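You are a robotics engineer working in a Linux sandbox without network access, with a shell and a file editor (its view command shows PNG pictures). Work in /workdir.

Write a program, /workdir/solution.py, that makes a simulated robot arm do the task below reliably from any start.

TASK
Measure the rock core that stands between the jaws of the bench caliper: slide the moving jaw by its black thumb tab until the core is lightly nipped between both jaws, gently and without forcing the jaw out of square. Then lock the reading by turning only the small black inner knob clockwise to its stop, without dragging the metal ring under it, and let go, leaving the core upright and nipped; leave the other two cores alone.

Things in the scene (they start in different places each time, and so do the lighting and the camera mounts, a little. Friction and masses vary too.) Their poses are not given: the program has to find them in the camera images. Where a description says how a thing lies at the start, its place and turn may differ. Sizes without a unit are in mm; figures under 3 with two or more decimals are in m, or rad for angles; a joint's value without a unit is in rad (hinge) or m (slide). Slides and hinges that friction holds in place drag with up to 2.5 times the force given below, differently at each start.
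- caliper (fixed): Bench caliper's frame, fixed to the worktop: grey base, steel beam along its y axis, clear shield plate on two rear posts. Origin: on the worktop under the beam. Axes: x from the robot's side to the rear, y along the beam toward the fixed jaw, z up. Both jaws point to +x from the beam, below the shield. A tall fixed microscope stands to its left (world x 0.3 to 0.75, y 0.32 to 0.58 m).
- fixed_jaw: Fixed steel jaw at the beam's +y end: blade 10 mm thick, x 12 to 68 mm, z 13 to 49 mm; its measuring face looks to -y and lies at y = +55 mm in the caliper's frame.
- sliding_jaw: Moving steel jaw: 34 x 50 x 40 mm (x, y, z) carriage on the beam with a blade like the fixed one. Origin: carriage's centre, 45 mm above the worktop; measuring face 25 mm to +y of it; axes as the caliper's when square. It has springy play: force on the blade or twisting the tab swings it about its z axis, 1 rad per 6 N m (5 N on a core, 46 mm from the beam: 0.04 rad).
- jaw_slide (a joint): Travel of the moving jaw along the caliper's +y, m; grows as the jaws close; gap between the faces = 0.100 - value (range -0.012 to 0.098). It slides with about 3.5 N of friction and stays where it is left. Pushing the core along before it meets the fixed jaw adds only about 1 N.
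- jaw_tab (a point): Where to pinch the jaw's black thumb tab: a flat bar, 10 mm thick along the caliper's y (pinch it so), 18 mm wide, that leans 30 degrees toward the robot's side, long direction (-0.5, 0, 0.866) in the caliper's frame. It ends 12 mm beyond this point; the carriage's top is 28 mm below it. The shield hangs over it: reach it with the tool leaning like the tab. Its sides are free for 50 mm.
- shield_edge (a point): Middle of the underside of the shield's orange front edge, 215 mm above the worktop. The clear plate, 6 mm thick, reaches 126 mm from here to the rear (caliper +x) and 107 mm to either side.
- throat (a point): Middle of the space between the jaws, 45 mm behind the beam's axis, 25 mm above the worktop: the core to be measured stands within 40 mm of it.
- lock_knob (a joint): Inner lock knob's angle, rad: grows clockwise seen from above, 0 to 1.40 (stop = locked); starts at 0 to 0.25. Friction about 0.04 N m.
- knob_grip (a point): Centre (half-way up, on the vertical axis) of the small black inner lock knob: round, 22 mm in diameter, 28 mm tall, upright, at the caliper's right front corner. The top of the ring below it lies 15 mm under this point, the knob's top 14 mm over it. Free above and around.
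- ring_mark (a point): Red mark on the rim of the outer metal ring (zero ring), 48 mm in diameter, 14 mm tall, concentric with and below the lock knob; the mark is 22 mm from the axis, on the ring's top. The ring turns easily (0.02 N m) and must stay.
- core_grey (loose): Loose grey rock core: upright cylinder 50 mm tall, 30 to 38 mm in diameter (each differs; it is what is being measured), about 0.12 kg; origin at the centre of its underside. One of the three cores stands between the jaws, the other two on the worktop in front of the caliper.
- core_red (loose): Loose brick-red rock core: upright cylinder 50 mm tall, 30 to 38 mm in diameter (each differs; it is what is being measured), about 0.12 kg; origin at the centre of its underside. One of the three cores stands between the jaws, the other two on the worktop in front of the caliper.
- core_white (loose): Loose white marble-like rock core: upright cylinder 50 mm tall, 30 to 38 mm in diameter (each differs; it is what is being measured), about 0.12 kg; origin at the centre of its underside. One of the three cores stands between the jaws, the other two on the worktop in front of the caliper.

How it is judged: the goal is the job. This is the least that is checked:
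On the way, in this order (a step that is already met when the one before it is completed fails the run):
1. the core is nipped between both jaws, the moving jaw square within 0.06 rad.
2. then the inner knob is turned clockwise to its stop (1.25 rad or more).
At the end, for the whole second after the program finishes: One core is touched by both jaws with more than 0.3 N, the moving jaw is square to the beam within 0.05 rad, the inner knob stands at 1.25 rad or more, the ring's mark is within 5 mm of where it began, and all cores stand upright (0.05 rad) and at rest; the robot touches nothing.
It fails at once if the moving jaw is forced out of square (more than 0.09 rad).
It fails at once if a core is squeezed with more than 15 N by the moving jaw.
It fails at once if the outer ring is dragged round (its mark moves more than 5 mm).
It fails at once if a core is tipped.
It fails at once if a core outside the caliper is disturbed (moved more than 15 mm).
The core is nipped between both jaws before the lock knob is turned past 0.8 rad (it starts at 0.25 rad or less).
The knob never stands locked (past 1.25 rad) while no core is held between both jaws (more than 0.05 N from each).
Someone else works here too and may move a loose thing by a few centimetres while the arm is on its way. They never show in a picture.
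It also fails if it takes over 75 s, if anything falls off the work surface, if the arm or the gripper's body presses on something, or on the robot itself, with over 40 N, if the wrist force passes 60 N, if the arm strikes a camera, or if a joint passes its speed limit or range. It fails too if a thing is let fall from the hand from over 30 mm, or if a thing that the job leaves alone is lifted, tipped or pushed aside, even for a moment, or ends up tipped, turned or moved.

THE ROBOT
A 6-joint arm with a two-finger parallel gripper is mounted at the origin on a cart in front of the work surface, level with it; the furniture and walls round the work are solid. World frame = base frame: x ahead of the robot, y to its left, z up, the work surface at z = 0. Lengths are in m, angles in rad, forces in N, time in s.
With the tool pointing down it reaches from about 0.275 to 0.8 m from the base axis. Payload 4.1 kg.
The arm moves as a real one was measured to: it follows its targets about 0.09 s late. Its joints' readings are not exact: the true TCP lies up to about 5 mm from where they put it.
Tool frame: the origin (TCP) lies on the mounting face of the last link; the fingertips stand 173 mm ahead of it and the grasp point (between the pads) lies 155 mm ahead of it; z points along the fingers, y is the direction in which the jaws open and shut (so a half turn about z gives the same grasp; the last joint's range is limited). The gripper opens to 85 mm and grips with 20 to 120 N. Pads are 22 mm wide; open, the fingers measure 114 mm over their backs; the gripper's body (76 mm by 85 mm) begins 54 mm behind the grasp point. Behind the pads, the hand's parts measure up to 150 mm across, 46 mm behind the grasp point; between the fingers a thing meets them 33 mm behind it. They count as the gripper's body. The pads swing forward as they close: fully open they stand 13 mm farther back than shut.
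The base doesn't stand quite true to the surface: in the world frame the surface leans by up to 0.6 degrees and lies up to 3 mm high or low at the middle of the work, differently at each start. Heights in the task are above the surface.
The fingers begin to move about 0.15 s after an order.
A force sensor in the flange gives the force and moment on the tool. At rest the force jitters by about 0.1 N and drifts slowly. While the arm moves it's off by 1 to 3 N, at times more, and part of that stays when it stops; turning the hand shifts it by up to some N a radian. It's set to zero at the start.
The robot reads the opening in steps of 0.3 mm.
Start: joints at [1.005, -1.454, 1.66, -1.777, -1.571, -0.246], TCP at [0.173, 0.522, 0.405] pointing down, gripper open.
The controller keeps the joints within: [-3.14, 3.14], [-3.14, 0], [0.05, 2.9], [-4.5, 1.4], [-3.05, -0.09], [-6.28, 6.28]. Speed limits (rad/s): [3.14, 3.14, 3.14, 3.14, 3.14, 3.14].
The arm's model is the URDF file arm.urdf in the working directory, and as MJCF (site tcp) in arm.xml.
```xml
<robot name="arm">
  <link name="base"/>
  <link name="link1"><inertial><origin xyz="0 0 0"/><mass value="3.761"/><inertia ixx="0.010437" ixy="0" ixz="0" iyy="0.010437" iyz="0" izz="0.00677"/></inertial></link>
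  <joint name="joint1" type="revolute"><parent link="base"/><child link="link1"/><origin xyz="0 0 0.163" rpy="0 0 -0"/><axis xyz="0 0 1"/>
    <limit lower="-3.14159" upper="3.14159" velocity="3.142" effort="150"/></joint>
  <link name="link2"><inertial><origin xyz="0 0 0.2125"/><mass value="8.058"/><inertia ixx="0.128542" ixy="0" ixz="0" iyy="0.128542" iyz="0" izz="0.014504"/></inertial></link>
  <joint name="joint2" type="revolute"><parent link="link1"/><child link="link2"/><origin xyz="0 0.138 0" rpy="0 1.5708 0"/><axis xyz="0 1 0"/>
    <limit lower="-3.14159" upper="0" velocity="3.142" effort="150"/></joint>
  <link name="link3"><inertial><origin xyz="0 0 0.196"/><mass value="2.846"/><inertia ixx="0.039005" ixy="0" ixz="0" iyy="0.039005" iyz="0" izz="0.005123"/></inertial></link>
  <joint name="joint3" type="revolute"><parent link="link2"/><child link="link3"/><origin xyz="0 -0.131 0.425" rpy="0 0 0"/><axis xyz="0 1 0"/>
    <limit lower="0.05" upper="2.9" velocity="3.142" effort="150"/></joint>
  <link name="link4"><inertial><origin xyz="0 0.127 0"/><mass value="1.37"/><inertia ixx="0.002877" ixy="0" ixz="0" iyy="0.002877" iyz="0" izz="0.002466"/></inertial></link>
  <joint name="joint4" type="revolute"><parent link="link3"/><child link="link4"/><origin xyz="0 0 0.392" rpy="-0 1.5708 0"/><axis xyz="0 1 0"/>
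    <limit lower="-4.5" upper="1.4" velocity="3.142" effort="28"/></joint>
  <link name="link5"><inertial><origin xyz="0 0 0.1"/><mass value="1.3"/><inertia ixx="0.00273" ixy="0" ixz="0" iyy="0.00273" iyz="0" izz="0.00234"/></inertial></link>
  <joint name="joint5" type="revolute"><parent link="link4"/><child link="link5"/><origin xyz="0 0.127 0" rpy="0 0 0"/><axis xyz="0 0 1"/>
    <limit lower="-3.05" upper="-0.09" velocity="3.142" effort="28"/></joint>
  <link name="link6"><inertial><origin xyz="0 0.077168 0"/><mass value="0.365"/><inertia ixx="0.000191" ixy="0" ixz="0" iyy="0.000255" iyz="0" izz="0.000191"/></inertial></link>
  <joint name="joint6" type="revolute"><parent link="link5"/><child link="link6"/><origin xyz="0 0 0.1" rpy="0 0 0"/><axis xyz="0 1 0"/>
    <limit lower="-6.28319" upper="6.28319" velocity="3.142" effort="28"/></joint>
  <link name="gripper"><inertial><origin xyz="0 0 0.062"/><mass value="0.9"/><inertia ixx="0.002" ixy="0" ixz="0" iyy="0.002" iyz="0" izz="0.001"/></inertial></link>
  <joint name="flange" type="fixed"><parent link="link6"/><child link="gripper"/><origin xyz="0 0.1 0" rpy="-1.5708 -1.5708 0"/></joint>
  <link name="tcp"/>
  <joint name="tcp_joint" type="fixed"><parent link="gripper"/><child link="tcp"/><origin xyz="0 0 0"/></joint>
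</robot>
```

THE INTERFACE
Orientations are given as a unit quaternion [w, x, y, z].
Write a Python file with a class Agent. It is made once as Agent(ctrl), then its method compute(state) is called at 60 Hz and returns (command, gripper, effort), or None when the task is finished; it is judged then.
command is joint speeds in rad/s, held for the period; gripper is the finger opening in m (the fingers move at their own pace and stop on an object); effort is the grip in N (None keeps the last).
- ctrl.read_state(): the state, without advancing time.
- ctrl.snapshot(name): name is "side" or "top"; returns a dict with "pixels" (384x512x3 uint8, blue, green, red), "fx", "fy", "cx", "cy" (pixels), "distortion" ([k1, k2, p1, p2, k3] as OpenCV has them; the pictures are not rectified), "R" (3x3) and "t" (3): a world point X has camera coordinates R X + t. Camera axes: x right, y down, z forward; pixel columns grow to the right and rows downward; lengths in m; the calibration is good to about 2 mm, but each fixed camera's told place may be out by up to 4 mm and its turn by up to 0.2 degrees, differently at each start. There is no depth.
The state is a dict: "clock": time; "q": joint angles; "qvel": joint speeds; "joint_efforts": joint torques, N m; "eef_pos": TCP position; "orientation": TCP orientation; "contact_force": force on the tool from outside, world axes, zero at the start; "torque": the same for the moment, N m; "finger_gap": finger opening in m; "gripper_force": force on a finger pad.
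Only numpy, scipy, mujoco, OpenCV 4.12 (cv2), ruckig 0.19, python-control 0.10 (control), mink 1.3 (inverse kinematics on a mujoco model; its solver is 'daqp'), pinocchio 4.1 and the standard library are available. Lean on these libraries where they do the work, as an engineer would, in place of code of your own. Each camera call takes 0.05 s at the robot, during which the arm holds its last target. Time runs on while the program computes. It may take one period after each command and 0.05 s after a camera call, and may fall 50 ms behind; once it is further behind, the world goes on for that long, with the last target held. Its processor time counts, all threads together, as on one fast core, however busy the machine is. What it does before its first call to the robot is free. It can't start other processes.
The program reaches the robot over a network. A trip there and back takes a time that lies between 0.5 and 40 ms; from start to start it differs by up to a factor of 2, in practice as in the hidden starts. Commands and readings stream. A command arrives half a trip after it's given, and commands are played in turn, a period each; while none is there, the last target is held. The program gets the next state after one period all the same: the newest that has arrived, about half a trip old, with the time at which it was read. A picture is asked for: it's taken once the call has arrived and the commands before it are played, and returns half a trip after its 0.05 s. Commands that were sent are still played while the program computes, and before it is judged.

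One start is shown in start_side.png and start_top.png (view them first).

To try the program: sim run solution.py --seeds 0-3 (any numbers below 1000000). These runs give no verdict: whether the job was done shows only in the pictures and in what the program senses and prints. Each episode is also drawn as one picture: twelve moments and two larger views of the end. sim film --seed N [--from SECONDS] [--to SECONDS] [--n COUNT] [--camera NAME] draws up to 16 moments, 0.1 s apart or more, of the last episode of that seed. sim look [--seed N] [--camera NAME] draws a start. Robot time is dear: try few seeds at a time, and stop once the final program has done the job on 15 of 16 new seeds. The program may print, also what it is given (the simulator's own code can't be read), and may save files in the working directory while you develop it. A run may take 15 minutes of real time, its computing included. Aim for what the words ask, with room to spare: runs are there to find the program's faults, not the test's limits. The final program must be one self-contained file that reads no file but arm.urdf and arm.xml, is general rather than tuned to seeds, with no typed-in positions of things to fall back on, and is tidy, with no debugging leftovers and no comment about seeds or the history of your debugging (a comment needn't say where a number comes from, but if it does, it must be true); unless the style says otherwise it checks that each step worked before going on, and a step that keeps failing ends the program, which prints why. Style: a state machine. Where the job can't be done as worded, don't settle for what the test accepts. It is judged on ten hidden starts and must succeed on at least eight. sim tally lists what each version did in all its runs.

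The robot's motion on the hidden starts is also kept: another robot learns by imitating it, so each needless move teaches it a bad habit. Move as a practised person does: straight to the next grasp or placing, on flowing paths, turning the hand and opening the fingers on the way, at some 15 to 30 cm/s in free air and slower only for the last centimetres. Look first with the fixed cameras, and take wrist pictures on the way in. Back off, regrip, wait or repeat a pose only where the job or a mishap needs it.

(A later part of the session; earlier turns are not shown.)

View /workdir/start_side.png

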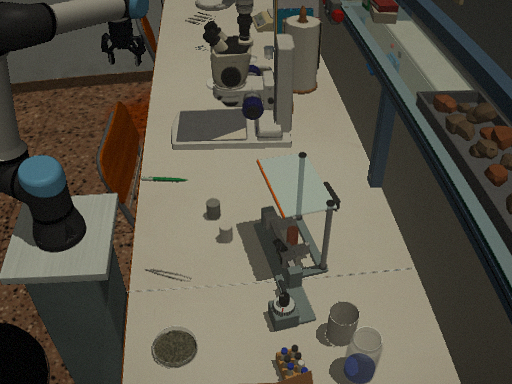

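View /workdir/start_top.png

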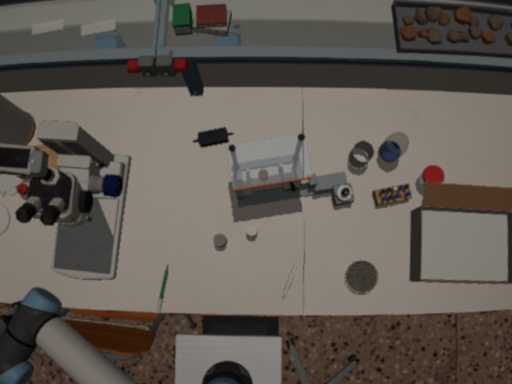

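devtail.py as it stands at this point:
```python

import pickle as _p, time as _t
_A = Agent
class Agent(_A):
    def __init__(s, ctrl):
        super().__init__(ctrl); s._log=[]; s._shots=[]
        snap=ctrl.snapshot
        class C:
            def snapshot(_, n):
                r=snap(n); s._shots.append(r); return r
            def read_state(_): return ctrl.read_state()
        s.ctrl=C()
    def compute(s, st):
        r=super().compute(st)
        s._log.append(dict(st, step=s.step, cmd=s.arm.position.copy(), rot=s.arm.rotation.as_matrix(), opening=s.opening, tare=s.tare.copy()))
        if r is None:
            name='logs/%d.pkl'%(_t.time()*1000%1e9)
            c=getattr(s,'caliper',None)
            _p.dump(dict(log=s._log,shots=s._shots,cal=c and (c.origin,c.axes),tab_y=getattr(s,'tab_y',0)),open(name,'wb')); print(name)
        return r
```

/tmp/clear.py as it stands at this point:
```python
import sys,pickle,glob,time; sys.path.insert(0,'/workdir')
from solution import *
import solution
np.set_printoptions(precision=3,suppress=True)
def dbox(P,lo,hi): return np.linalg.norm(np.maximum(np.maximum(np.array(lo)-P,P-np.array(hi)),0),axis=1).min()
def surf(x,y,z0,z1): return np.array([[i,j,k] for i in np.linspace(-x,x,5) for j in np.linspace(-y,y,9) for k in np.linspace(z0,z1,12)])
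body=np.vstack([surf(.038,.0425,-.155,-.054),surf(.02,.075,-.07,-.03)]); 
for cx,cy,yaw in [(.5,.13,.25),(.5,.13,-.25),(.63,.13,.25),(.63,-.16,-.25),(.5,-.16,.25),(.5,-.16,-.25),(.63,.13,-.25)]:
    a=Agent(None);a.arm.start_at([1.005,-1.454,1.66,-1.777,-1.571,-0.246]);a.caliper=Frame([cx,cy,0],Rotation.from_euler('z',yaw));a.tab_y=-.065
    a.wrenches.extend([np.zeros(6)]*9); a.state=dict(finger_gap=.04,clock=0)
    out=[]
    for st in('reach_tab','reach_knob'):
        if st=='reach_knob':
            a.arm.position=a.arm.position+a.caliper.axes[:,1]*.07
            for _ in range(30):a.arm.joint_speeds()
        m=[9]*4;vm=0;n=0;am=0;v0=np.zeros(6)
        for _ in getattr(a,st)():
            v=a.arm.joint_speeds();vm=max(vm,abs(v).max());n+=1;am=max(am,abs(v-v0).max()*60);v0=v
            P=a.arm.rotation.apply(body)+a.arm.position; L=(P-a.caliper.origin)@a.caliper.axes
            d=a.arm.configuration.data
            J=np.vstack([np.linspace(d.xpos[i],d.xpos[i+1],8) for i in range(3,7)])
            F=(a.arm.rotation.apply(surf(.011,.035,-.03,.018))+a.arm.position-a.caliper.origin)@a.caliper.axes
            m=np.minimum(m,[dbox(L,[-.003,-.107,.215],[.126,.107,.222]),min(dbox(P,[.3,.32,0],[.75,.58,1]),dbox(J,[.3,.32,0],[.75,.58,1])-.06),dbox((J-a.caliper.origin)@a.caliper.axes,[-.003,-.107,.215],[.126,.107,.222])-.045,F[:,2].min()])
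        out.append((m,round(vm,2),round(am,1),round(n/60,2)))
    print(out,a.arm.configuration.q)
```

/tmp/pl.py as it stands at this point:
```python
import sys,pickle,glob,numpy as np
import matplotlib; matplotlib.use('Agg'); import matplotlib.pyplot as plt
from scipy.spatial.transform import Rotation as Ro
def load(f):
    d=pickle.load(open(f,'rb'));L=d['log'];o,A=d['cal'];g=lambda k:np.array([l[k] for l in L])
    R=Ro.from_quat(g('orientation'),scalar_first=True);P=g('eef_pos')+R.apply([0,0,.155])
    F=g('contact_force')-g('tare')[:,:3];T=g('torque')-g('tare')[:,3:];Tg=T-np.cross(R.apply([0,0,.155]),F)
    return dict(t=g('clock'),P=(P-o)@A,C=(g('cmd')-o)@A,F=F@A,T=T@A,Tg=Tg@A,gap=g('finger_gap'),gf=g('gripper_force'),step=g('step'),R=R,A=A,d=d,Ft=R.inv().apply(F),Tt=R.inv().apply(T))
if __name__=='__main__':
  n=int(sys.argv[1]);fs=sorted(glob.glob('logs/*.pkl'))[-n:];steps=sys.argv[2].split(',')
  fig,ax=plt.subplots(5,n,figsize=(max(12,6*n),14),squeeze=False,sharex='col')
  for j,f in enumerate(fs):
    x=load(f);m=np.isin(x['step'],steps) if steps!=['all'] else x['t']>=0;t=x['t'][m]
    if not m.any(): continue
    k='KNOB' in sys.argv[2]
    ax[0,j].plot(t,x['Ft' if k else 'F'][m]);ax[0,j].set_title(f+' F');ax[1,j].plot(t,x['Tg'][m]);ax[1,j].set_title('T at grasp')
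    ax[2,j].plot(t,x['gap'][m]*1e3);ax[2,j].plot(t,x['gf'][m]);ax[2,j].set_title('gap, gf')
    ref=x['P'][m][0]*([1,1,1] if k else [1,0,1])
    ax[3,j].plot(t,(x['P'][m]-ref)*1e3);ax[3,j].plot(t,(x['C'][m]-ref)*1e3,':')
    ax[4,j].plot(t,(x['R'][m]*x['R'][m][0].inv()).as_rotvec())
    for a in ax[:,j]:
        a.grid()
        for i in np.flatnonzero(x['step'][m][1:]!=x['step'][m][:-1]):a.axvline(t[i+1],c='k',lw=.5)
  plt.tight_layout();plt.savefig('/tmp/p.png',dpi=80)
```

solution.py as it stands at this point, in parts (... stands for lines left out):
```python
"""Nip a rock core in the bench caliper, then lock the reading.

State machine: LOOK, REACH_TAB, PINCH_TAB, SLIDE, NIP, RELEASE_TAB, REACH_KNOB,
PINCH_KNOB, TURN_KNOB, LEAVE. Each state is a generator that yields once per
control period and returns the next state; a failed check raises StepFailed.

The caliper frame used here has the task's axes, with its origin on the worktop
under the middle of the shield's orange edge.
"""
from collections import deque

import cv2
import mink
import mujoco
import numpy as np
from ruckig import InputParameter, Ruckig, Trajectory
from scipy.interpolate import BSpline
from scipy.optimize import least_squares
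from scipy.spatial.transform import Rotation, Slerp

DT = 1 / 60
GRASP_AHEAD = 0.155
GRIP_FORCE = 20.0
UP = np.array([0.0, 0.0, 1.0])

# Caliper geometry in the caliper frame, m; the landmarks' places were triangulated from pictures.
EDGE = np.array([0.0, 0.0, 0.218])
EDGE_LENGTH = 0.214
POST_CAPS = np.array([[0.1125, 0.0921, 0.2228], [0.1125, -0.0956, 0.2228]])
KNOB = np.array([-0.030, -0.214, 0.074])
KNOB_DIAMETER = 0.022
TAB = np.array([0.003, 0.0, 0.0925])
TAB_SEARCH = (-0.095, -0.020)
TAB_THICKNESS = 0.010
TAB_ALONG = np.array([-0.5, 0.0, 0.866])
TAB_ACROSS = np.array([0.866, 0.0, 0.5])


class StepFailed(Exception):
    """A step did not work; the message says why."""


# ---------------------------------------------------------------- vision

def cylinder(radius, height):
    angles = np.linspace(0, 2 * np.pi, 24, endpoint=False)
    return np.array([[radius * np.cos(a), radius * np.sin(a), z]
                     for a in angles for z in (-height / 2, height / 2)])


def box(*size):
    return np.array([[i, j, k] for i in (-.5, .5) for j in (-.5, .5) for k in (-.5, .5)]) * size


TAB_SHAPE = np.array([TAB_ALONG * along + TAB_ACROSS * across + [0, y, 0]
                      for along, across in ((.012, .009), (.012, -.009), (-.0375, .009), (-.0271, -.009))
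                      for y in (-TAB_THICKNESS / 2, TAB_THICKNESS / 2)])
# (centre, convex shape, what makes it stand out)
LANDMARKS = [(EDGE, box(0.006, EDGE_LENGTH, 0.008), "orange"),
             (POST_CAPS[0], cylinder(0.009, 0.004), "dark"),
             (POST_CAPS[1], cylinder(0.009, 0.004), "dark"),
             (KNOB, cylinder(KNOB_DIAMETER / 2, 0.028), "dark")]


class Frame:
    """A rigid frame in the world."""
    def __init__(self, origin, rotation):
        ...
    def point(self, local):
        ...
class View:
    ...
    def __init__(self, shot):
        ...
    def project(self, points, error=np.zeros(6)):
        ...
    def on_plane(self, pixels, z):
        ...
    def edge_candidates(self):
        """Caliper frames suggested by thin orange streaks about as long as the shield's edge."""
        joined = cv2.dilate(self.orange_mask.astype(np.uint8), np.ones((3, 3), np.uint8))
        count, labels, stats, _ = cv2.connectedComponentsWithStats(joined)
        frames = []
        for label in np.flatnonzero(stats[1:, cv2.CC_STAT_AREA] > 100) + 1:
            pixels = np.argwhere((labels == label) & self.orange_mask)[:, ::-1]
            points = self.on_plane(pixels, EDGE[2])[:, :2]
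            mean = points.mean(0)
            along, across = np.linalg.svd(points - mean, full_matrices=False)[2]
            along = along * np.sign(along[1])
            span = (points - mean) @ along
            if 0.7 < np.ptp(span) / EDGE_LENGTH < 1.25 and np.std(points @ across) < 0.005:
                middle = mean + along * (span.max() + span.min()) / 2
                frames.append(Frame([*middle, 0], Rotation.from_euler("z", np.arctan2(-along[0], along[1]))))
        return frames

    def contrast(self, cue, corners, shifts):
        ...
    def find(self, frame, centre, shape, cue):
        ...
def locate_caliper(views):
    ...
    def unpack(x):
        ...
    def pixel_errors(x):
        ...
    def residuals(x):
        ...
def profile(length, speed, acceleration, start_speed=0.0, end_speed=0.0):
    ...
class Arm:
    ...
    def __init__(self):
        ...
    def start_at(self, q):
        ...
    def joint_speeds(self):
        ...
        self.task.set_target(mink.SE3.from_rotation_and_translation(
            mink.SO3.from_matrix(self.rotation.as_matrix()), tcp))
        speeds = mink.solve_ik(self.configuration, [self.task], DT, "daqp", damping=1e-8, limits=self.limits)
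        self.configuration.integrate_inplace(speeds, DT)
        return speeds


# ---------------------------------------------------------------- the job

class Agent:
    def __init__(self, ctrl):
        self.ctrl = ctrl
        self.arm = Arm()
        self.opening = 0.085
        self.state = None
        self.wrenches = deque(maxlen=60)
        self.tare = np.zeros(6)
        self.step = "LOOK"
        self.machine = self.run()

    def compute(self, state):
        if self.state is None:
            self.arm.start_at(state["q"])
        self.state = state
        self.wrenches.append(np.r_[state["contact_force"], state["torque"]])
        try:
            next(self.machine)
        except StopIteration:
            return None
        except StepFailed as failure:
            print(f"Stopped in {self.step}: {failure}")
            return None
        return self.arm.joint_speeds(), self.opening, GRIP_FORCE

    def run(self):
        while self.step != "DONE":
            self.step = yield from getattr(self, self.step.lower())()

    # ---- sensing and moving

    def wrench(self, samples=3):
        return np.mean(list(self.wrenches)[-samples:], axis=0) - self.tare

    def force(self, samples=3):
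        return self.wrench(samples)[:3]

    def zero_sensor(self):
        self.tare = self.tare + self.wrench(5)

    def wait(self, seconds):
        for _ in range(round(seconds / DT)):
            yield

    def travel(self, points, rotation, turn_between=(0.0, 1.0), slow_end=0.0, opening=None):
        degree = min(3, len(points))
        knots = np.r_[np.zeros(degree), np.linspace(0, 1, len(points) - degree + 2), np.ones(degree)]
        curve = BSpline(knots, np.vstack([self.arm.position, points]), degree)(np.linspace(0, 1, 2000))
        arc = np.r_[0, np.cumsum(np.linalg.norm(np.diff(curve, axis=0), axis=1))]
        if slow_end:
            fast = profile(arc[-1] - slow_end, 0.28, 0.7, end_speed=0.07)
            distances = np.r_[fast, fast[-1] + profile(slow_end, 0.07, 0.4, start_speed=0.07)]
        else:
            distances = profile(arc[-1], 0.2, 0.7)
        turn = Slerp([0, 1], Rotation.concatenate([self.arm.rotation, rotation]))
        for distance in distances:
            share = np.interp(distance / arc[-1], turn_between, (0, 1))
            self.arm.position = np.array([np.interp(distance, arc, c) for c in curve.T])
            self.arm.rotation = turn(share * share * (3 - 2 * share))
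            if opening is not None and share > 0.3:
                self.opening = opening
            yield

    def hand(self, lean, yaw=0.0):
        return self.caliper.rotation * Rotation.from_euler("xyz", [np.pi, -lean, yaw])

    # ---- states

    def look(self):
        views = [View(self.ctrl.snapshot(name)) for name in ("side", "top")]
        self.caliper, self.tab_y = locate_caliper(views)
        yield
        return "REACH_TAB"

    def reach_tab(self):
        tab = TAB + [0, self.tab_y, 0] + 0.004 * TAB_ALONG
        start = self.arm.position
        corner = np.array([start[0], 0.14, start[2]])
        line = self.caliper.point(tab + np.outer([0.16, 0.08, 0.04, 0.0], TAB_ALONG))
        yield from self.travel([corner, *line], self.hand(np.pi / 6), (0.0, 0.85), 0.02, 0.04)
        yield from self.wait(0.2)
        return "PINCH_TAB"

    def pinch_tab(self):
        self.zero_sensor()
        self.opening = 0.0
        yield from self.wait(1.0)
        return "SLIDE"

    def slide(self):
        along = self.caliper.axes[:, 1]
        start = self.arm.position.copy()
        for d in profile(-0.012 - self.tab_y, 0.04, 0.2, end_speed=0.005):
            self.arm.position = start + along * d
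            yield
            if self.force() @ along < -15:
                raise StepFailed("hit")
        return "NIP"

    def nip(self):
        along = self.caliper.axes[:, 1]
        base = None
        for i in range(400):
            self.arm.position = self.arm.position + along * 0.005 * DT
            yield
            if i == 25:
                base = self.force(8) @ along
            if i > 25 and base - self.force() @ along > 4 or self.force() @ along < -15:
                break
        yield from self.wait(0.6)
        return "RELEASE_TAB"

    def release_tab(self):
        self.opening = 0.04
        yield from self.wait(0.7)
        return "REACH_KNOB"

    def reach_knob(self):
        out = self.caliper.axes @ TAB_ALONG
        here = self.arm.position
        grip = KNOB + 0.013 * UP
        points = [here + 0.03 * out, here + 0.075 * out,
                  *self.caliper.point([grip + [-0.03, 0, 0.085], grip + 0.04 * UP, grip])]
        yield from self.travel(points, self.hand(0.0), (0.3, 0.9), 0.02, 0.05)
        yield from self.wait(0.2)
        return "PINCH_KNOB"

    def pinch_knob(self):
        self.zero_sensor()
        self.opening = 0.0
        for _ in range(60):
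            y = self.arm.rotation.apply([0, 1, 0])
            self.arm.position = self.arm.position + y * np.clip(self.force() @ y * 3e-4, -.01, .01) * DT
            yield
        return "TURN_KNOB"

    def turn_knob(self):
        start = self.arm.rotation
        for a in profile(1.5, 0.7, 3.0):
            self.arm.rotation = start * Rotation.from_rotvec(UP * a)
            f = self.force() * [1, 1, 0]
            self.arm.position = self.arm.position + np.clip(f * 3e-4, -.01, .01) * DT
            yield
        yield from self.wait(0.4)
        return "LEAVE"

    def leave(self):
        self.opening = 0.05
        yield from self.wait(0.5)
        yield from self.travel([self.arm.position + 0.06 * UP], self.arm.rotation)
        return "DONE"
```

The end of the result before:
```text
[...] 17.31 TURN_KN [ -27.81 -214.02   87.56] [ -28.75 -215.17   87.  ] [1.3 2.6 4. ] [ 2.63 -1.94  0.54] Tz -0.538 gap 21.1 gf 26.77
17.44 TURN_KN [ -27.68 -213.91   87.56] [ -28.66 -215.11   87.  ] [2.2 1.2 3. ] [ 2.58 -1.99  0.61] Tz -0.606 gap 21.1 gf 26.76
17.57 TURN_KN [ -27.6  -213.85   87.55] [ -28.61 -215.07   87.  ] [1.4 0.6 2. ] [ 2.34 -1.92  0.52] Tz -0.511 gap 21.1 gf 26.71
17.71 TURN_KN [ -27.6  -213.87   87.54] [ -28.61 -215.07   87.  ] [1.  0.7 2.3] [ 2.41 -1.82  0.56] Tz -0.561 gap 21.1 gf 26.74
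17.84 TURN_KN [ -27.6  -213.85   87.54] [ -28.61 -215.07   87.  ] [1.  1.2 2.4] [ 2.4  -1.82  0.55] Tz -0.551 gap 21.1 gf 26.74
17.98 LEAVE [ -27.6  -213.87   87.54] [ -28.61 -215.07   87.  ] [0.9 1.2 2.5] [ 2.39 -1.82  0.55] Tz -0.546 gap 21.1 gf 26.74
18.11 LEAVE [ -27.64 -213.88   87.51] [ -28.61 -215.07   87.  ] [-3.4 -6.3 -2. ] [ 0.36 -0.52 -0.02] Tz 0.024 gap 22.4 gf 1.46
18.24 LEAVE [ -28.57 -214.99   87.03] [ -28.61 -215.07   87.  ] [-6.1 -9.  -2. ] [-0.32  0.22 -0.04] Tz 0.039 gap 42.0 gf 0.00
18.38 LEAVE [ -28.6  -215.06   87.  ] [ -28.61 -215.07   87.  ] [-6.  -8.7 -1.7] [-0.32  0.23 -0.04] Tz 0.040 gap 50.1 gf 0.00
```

```bash
cd /workdir; python - <<'E'
s=open('solution.py').read()
s=s[:s.index('# ---------------------------------------------------------------- the job')]
s=s.replace('''State machine: LOOK, REACH_TAB, PINCH_TAB, SLIDE, NIP, RELEASE_TAB, REACH_KNOB,
PINCH_KNOB, TURN_KNOB, LEAVE. Each state is a generator that yields once per
control period and returns the next state; a failed check raises StepFailed.
''','''A state machine:
    look > reach_tab > pinch_tab > slide > nip > release_tab
         > reach_knob > pinch_knob > turn_knob > leave
Each state is a generator that yields once per control period and returns the
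next state. A failed check raises StepFailed: the step is then tried again if it
can be, and otherwise the program lets go, prints why and ends.
''')
s=s.replace("from collections import deque","from collections import Counter, deque")
s=s.replace('''TAB_ACROSS = np.array([0.866, 0.0, 0.5])
''','''TAB_ACROSS = np.array([0.866, 0.0, 0.5])
TAB_LEAN = np.pi / 6
MICROSCOPE_CORNER = np.array([0.30, 0.32])  # world x, y of the corner that the arm must round

# Grasps: the fingertips stay about 10 mm above the carriage and above the ring.
TAB_STANDOFF = 0.004
KNOB_STANDOFF = 0.013
TAB_OPENING = 0.036
KNOB_OPENING = 0.046
CLOSING_SPEED = 0.06
LANDING_FORCE = 15.0

# Nipping. The jaw's spring keeps a few N on the core once the tab is let go.
NIP_ZONE = (-0.014, 0.018)  # tab's y over all core sizes, widened by the camera and arm errors
SLIDE_SPEED = 0.06
CREEP_SPEED = 0.007
TOUCH_FORCE = 1.8  # N above the slide's drag
NIP_FORCE = 4.8  # N above the slide's drag
MAX_PUSH = 17.0

# Locking.
STOP_ZONE = (1.08, 1.60)  # turn of the hand at which the knob can meet its stop, rad
STOP_TORQUE = 0.15  # N m above the knob's drag
YIELD_GAIN = 6e-4  # m/s per N of side force
''')
s=s.replace('''GRIP_FORCE = 20.0
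''','''SENSOR_LEVER = 0.265  # from the point that the sensor's moments refer to, to the pads
GRIP_FORCE = 20.0
ATTEMPTS = 3
''')
s=s.replace("        count, labels, stats, _ =","        _, labels, stats, _ =")
s+='''# ---------------------------------------------------------------- the job

class Agent:
    def __init__(self, ctrl):
        self.ctrl = ctrl
        self.arm = Arm()
        self.opening = 0.085
        self.state = None
        self.wrenches = deque(maxlen=4)
        self.tare = np.zeros(6)
        self.caliper = self.tab_y = None
        self.pushes = deque(maxlen=40)
        self.knob_turned = 0.0
        self.step = self.look
        self.machine = self.run()

    def compute(self, state):
        if self.state is None:
            self.arm.start_at(state["q"])
        self.state = state
        self.wrenches.append(np.r_[state["contact_force"], state["torque"]])
        try:
            next(self.machine)
        except StopIteration:
            return None
        return self.arm.joint_speeds(), self.opening, GRIP_FORCE

    def run(self):
        recovery = {self.look: self.look,
                    self.reach_tab: self.retry_tab, self.pinch_tab: self.retry_tab,
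                    self.reach_knob: self.retry_knob, self.pinch_knob: self.retry_knob,
                    self.turn_knob: self.retry_knob}
        failures = Counter()
        while self.step:
            try:
                self.step = yield from self.step()
            except StepFailed as why:
                print(f"{self.step.__name__} failed: {why}")
                failures[self.step] += 1
                if self.step not in recovery or failures[self.step] >= ATTEMPTS:
                    print("Giving up: the job is not done.")
                    self.opening = max(self.opening, KNOB_OPENING)
                    yield from self.wait(0.5)
                    return
                self.step = recovery[self.step]

    # ---- sensing

    def wrench(self):
        """Force and moment since the last zeroing, in the hand's axes."""
        world = np.mean(list(self.wrenches)[-2:], axis=0) - self.tare
        return self.arm.rotation.apply(world.reshape(2, 3), inverse=True)

    def zero_sensor(self):
        self.tare = np.mean(self.wrenches, axis=0)

    def side_force(self):
        """World force across the fingers, taken from the moments, which are far steadier than the forces."""
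        return self.arm.rotation.apply(np.cross(self.wrench()[1], UP) / SENSOR_LEVER)

    def push(self):
        """Force with which the hand drives the jaw shut."""
        return -self.side_force() @ self.caliper.axes[:, 1]

    def holding(self, width):
        return self.state["gripper_force"] > GRIP_FORCE / 2 and abs(self.state["finger_gap"] - width) < 0.003

    def beam_position(self):
        """The commanded grasp point's y in the caliper frame."""
        return (self.arm.position - self.caliper.origin) @ self.caliper.axes[:, 1]

    # ---- moving

    def wait(self, seconds):
        for _ in range(round(seconds / DT)):
            yield

    def hand(self, lean):
        """Hand orientation that pinches along the beam, leaning toward the robot's side."""
        return self.caliper.rotation * Rotation.from_euler("xy", [np.pi, -lean])

    def travel(self, points, rotation, turn_between=(0.0, 1.0), land=False):
        """Follow the spline with these control points, turning the hand over a share of the way.

        A landing takes its last 2 cm slowly and fails if the fingertips meet anything there.
        """
        degree = min(3, len(points))
        knots = np.r_[np.zeros(degree), np.linspace(0, 1, len(points) - degree + 2), np.ones(degree)]
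        curve = BSpline(knots, np.vstack([self.arm.position, points]), degree)(np.linspace(0, 1, 2000))
        arc = np.r_[0, np.cumsum(np.linalg.norm(np.diff(curve, axis=0), axis=1))]
        turn = Slerp([0, 1], Rotation.concatenate([self.arm.rotation, rotation]))
        slow_length, slow_speed = (0.02, 0.07) if land else (0.0, 0.0)

        def go_to(distance):
            share = np.interp(distance / arc[-1], turn_between, (0, 1))
            self.arm.position = np.array([np.interp(distance, arc, c) for c in curve.T])
            self.arm.rotation = turn(share * share * (3 - 2 * share))

        for distance in profile(arc[-1] - slow_length, 0.28, 0.7, end_speed=slow_speed):
            go_to(distance)
            yield
        if land:
            self.zero_sensor()
            for distance in profile(slow_length, slow_speed, 0.4, start_speed=slow_speed):
                go_to(arc[-1] - slow_length + distance)
                yield
                if self.wrench()[0, 2] < -LANDING_FORCE:
                    raise StepFailed("the fingertips landed on something")

    def give_way(self):
        """Drift with the side force, so that the hand centres itself on what it holds."""
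        self.arm.position = self.arm.position + YIELD_GAIN * DT * np.clip(self.side_force(), -25, 25)

    def pinch(self, width, name):
        """Close gently, centring on the thing, and check its width."""
        for tick in range(round(2.0 / DT)):
            self.opening = max(self.opening - CLOSING_SPEED * DT, 0.0)
            if tick == 11:  # the arm has come to rest and the fingers have only just started
                self.zero_sensor()
            elif tick > 11:
                self.give_way()
            yield
            if self.holding(width) and np.linalg.norm(self.side_force()) < 6.0:
                self.opening = 0.0
                return
        raise StepFailed(f"no grip on the {name}: the fingers stand at {self.state['finger_gap'] * 1000:.1f} mm")

    def let_go(self, opening):
        held = self.state["finger_gap"]
        self.opening = opening
        for _ in range(round(1.5 / DT)):
            yield
            if self.state["finger_gap"] > min(held + 0.010, opening - 0.002) and self.state["gripper_force"] < 1:
                return
        raise StepFailed("the fingers did not open")

    def advance_jaw(self, distance):
        """Move the held tab along the beam for one period."""
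        self.arm.position = self.arm.position + distance * self.caliper.axes[:, 1]
        yield
        self.pushes.append(self.push())
        if not self.holding(TAB_THICKNESS):
            raise StepFailed("the tab slipped out of the fingers")
        if self.pushes[-1] > MAX_PUSH:
            raise StepFailed("the jaw is jammed")
        if self.beam_position() > NIP_ZONE[1]:
            raise StepFailed("the jaw met no core")

    def tab_line(self, *distances):
        """World points on the tab's axis, at these distances out from the grasp."""
        return self.caliper.point(TAB + [0, self.tab_y, 0] + np.outer(np.add(distances, TAB_STANDOFF), TAB_ALONG))

    def knob_line(self, *heights):
        """World points on the knob's axis, at these heights above the grasp."""
        return self.caliper.point(KNOB + np.outer(np.add(heights, KNOB_STANDOFF), UP))

    # ---- states

    def look(self):
        yield
        self.caliper, self.tab_y = locate_caliper([View(self.ctrl.snapshot(name)) for name in ("side", "top")])
        return self.reach_tab

    def reach_tab(self):
        past_microscope = np.r_[MICROSCOPE_CORNER - [0.11, 0.15], self.arm.position[2]]
        self.opening = TAB_OPENING
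        yield from self.travel([past_microscope, *self.tab_line(0.16, 0.08, 0.04, 0.0)],
                               self.hand(TAB_LEAN), (0.0, 0.85), land=True)
        return self.pinch_tab

    def pinch_tab(self):
        yield from self.pinch(TAB_THICKNESS, "tab")
        return self.slide

    def slide(self):
        """Close the jaw briskly as far as no core can be nipped yet."""
        distances = profile(NIP_ZONE[0] - self.beam_position(), SLIDE_SPEED, 0.25, end_speed=CREEP_SPEED)
        for distance in np.diff(distances, prepend=0.0):
            yield from self.advance_jaw(distance)
        return self.nip

    def nip(self):
        """Creep until the push rises above the slide's drag, then settle on the nip force."""
        drag = np.median(list(self.pushes)[:-12])
        while self.push() - drag < TOUCH_FORCE:
            yield from self.advance_jaw(CREEP_SPEED * DT)
            drag = np.median(list(self.pushes)[:-12])
        for _ in range(10):  # the lagging arm catches up
            yield from self.advance_jaw(0.0)
        while (lacking := NIP_FORCE - (self.push() - drag)) > 0.5:
            yield from self.advance_jaw(0.001 * lacking * DT)
        for _ in range(6):
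            yield from self.advance_jaw(0.0)
        if self.push() - drag < NIP_FORCE / 2:
            raise StepFailed("the nip did not hold")
        return self.release_tab

    def release_tab(self):
        yield from self.let_go(KNOB_OPENING)
        return self.reach_knob

    def reach_knob(self):
        """Back off the tab along its axis, and stand the hand upright once it is past the shield."""
        off_tab = self.arm.position + np.outer([0.03, 0.075], self.caliper.axes @ TAB_ALONG)
        before_knob = self.knob_line(0.085) - 0.03 * self.caliper.axes[:, 0]
        yield from self.travel([*off_tab, *before_knob, *self.knob_line(0.04, 0.0)],
                               self.hand(0.0), (0.3, 0.9), land=True)
        return self.pinch_knob

    def pinch_knob(self):
        yield from self.pinch(KNOB_DIAMETER, "knob")
        return self.turn_knob

    def turn_knob(self):
        """Turn clockwise, slowly where the stop may come, until the torque rises above the knob's drag."""
        before, start = self.knob_turned, self.arm.rotation
        slow = 0.45
        brisk = profile(STOP_ZONE[0], 1.1, 4.0, end_speed=slow) if before == 0 else [0.0]
        angles = np.r_[brisk, np.arange(brisk[-1], STOP_ZONE[1], slow * DT)[1:]]
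        torques = deque([0.1], maxlen=45)
        for angle in angles:
            self.arm.rotation = start * Rotation.from_rotvec(UP * angle)
            self.give_way()
            yield
            self.knob_turned = before + angle
            if not self.holding(KNOB_DIAMETER):
                raise StepFailed("the knob slipped out of the fingers")
            torque = -self.wrench()[1, 2]
            if self.knob_turned > STOP_ZONE[0] and torque > np.median(torques) + STOP_TORQUE:
                return self.leave
            torques.append(torque)
        raise StepFailed("the knob's stop was not felt")

    def leave(self):
        yield from self.let_go(KNOB_OPENING)
        yield from self.travel([self.arm.position + 0.05 * UP], self.arm.rotation)
        yield from self.wait(0.15)
        return None

    def retry_tab(self):
        yield from self.back_off(0.06)
        yield from self.travel(self.tab_line(0.04, 0.0), self.hand(TAB_LEAN), land=True)
        return self.pinch_tab

    def retry_knob(self):
        yield from self.back_off(0.07)
        yield from self.travel(self.knob_line(0.04, 0.0), self.hand(0.0), land=True)
        return self.pinch_knob
'''
open('solution.py','w').write(s)
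E
cat > probe.py <<'E'

def _probe(s):
    yield from s.let_go(0.024)
    yield from s.wait(8.0)
    s.zero_sensor()
    y=s.caliper.axes[:,1]
    for i in range(330):
        s.arm.position=s.arm.position-y*(0.008 if i<40 else 0.002)*DT
        yield
    return None
_probe.__name__='probe'
_A.release_tab=_probe
E
sed -i "s/step=s.step,/step=s.step.__name__.upper() if s.step else 'END',/" devtail.py
cat solution.py devtail.py > dev.py; cat dev.py probe.py > devp.py
sed -i 's/a.wrenches.extend/a.wrenches.extend/' /tmp/clear.py; python /tmp/clear.py
sed -i 's/Tg=T-np.cross(R.apply(\[0,0,.155\]),F)/Tg=np.cross(R.inv().apply(T),[0,0,1])\/.265;Tg[:,2]=R.inv().apply(T)[:,2]*20/; s/T=T@A,Tg=Tg@A/T=T@A,Tg=Tg/' /tmp/pl.py
sim run devp.py --seeds 0-2; python /tmp/pl.py 3 PINCH_TAB,SLIDE,NIP,PROBE
```

View /tmp/p.png

```text
[(array([0.018, 0.014, 0.029, 0.075]), np.float64(1.31), np.float64(2.9), 3.42), (array([0.018, 0.112, 0.029, 0.069]), np.float64(1.44), np.float64(8.0), 2.0)] [-0.416 -1.335  1.976 -2.211 -1.571 -0.666]
[(array([0.018, 0.014, 0.029, 0.075]), np.float64(1.02), np.float64(3.0), 3.27), (array([0.018, 0.092, 0.029, 0.069]), np.float64(1.69), np.float64(10.0), 2.0)] [-0.487 -1.578  2.257 -2.249 -1.571 -0.237]
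[(array([0.018, 0.014, 0.029, 0.075]), np.float64(1.07), np.float64(2.9), 3.75), (array([0.018, 0.112, 0.029, 0.069]), np.float64(1.65), np.float64(9.2), 2.0)] [-0.334 -1.068  1.585 -2.087 -1.571 -0.584]
[(array([0.018, 0.014, 0.029, 0.075]), np.float64(1.17), np.float64(3.3), 4.3), (array([0.018, 0.339, 0.029, 0.069]), np.float64(1.68), np.float64(9.5), 2.0)] [-0.787 -1.076  1.597 -2.092 -1.571 -0.537]
[(array([0.018, 0.014, 0.029, 0.075]), np.float64(1.66), np.float64(4.4), 4.2), (array([0.018, 0.37 , 0.029, 0.069]), np.float64(1.19), np.float64(6.5), 2.0)] [-0.831 -1.1    1.635 -2.106 -1.571 -1.081]
[(array([0.018, 0.014, 0.029, 0.075]), np.float64(1.55), np.float64(2.8), 4.07), (array([0.018, 0.326, 0.029, 0.069]), np.float64(1.4), np.float64(7.6), 2.0)] [-0.956 -1.291  1.917 -2.196 -1.571 -0.706]
[(array([0.018, 0.014, 0.029, 0.075]), np.float64(0.88), np.float64(2.5), 3.6), (array([0.018, 0.092, 0.029, 0.069]), np.float64(1.67), np.float64(9.9), 2.0)] [-0.372 -1.289  1.914 -2.196 -1.571 -0.122]
seed 0: ran (24.32 s)
  peaks (forces smoothed over 0.04 s; joint_speed as a share of its limit): {'wrist_N': 10.91, 'joint_speed': 0.38}
  printed:
    logs/219957932.pkl
seed 1: ran (22.61 s)
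  peaks (forces smoothed over 0.04 s; joint_speed as a share of its limit): {'wrist_N': 9.31, 'joint_speed': 0.4}
  printed:
    logs/219955853.pkl
seed 2: ran (22.99 s)
  peaks (forces smoothed over 0.04 s; joint_speed as a share of its limit): {'wrist_N': 12.5, 'joint_speed': 0.39}
  printed:
    logs/219955356.pkl
seed 0 drawn, picture: /workdir/pics/film_16_0.png
seed 1 drawn, picture: /workdir/pics/film_16_1.png
seed 2 drawn, picture: /workdir/pics/film_16_2.png
3 run
```

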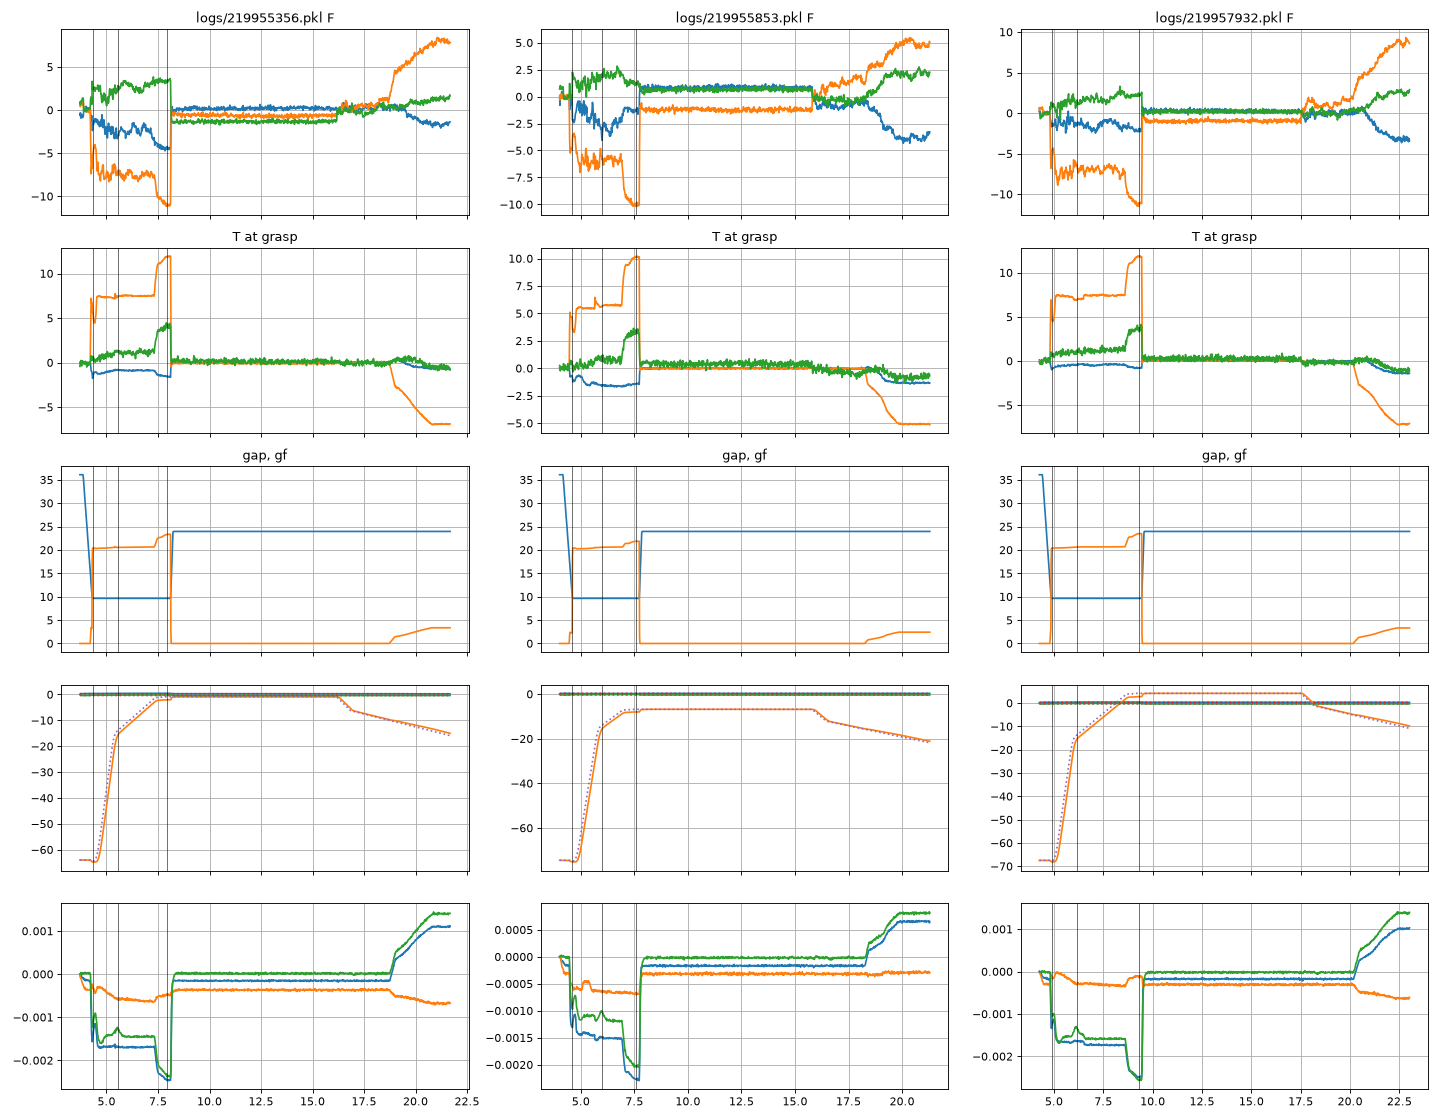

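```bash
cd /workdir; python - <<'E'
s=open('solution.py').read()
s=s.replace("NIP_ZONE = (-0.014, 0.018)","NIP_ZONE = (-0.018, 0.016)").replace("CREEP_SPEED = 0.007","CREEP_SPEED = 0.008").replace("(-0.095, -0.020)","(-0.095, -0.035)")
s+='''
    def back_off(self, opening):
        """Open wider than before and withdraw along the fingers."""
        self.opening = opening
        yield from self.wait(0.5)
        yield from self.travel([self.arm.position - self.arm.rotation.apply(0.06 * UP)], self.arm.rotation)
'''
open('solution.py','w').write(s)
E
cat > /tmp/st.py <<'E'
import sys; sys.path.insert(0,'/tmp')
from pl import *
for f in sorted(glob.glob('logs/*.pkl'))[-int(sys.argv[1]):]:
  x=load(f);S=x['step'];ix=lambda n:np.flatnonzero(S==n);P=x['P']*1e3;Tg=x['Tg'];o=f[5:-4]
  try:
    i=ix('PINCH_TAB')[13:];j=i[np.argmax(abs(Tg[i,1])>1.2)];e=-np.sign(Tg[j,1])*(x['gap'][j]*1e3-9.6)/2*-1
    n=ix('NIP');drag=np.median(Tg[n[:25],1]);c=n[np.argmax(Tg[n,1]>drag+1)]
    o+=' eY %5.1f drag %4.1f rise %4.1f Tz %.2f/%.2f touchY %5.1f (-e %5.1f) Fx %4.1f'%(e,drag,Tg[n,1].max()-drag,np.median(Tg[n[:25],2])/20,Tg[n[-5:],2].mean()/20,P[c,1],P[c,1]-e,Tg[n[-1],0])
    k=ix('PINCH_KNOB');t=ix('TURN_KNOB');l=ix('LEAVE')
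    ang=(x['R'][t[0]].inv()*x['R'][np.r_[t,l]]).as_rotvec()[:,2]
    o+=' | knob err %s Fpk %4.1f/%4.1f Fz %4.1f drag %.2f Tpk %.2f stop %.2f end %.2f gap %.1f T %.1f'%((P[t[-1],:2]-[-30,-214]).round(1),np.linalg.norm(Tg[k[13:],:2],axis=1).max(),np.linalg.norm(Tg[t,:2],axis=1).max(),abs(x['F'][k[13:],2]).max(),-np.median(Tg[t,2])/20,-Tg[np.r_[t,l],2].min()/20,ang[len(t)],ang[-1],x['gap'][t[-1]]*1e3,x['t'][-1])
  except Exception as E: o+=repr(E)
  print(o)
E
cat solution.py devtail.py > dev.py; sim run dev.py --seeds 1-8 | grep -v drawn; python /tmp/st.py 8; python /tmp/pl.py 4 PINCH_KNOB,TURN_KNOB,LEAVE
```

View /tmp/p.png

```text
seed 1: ran (15.16 s)
  peaks (forces smoothed over 0.04 s; joint_speed as a share of its limit): {'wrist_N': 26.13, 'joint_speed': 0.47}
  printed:
    logs/220012960.pkl
seed 2: ran (15.51 s)
  peaks (forces smoothed over 0.04 s; joint_speed as a share of its limit): {'wrist_N': 21.27, 'joint_speed': 0.5}
  printed:
    logs/220013467.pkl
seed 3: ran (15.78 s, 0.06 s of it while the program computed)
  peaks (forces smoothed over 0.04 s; joint_speed as a share of its limit): {'wrist_N': 8.76, 'joint_speed': 0.46}
  printed:
    logs/220013850.pkl
seed 4: ran (15.62 s)
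  peaks (forces smoothed over 0.04 s; joint_speed as a share of its limit): {'wrist_N': 11.14, 'joint_speed': 0.52}
  printed:
    logs/220016372.pkl
seed 5: ran (15.91 s)
  peaks (forces smoothed over 0.04 s; joint_speed as a share of its limit): {'wrist_N': 14.8, 'joint_speed': 0.5}
  printed:
    logs/220032210.pkl
seed 6: ran (15.86 s, 0.05 s of it while the program computed)
  peaks (forces smoothed over 0.04 s; joint_speed as a share of its limit): {'wrist_N': 17.91, 'joint_speed': 0.49}
  printed:
    logs/220031868.pkl
seed 7: ran (15.14 s)
  peaks (forces smoothed over 0.04 s; joint_speed as a share of its limit): {'wrist_N': 15.13, 'joint_speed': 0.52}
  printed:
    logs/220030043.pkl
seed 8: ran (15.5 s)
  peaks (forces smoothed over 0.04 s; joint_speed as a share of its limit): {'wrist_N': 7.53, 'joint_speed': 0.46}
  printed:
    logs/220032585.pkl
8 run
220012960 eY   3.9 drag  5.8 rise  4.4 Tz 0.04/0.17 touchY  -8.7 (-e -12.6) Fx -1.5 | knob err [ 2.6 -1.6] Fpk 28.3/ 6.0 Fz  7.2 drag 0.03 Tpk 0.44 stop 1.36 end 1.39 gap 21.1 T 13.9
220013467 eY   1.9 drag  7.5 rise  4.5 Tz 0.06/0.20 touchY  -2.8 (-e  -4.7) Fx -1.6 | knob err [ 1.3 -2. ] Fpk 24.6/ 5.1 Fz  6.5 drag 0.07 Tpk 0.57 stop 1.33 end 1.36 gap 21.1 T 14.2
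220013850 eY  -1.0 drag  5.3 rise  4.4 Tz 0.06/0.19 touchY  -0.5 (-e   0.5) Fx  1.5 | knob err [1.8 3.1] Fpk  2.8/ 6.7 Fz  1.6 drag 0.06 Tpk 0.50 stop 1.24 end 1.28 gap 21.1 T 14.5
220016372 eY  -0.5 drag  5.4 rise  4.3 Tz 0.06/0.18 touchY  -5.2 (-e  -4.7) Fx -1.4 | knob err [5.1 5.4] Fpk  7.3/12.2 Fz  1.2 drag 0.06 Tpk 0.44 stop 1.38 end 1.42 gap 21.1 T 14.3
220030043 eY  -0.5 drag  9.1 rise  4.6 Tz 0.09/0.23 touchY  -0.6 (-e  -0.1) Fx -2.3 | knob err [2.5 2.7] Fpk 10.7/ 8.2 Fz  2.0 drag 0.05 Tpk 0.43 stop 1.18 end 1.21 gap 21.1 T 13.8
220031868 eY   1.9 drag  4.6 rise  4.4 Tz 0.04/0.18 touchY  -3.3 (-e  -5.2) Fx -0.2 | knob err [ 0.6 -2.4] Fpk 21.1/ 5.6 Fz  4.1 drag 0.17 Tpk 0.70 stop 1.21 end 1.25 gap 21.1 T 14.6
220032210 eY  -0.5 drag  8.7 rise  4.2 Tz 0.08/0.24 touchY   3.4 (-e   3.9) Fx -3.1 | knob err [3.2 3.2] Fpk 11.2/ 9.2 Fz  2.6 drag 0.01 Tpk 0.36 stop 1.25 end 1.29 gap 21.1 T 14.6
220032585 eY  -1.4 drag  4.2 rise  4.4 Tz 0.02/0.15 touchY   0.1 (-e   1.6) Fx  0.1 | knob err [2.2 3.7] Fpk  8.5/ 6.2 Fz  7.9 drag 0.10 Tpk 0.56 stop 1.27 end 1.31 gap 21.1 T 14.2
```

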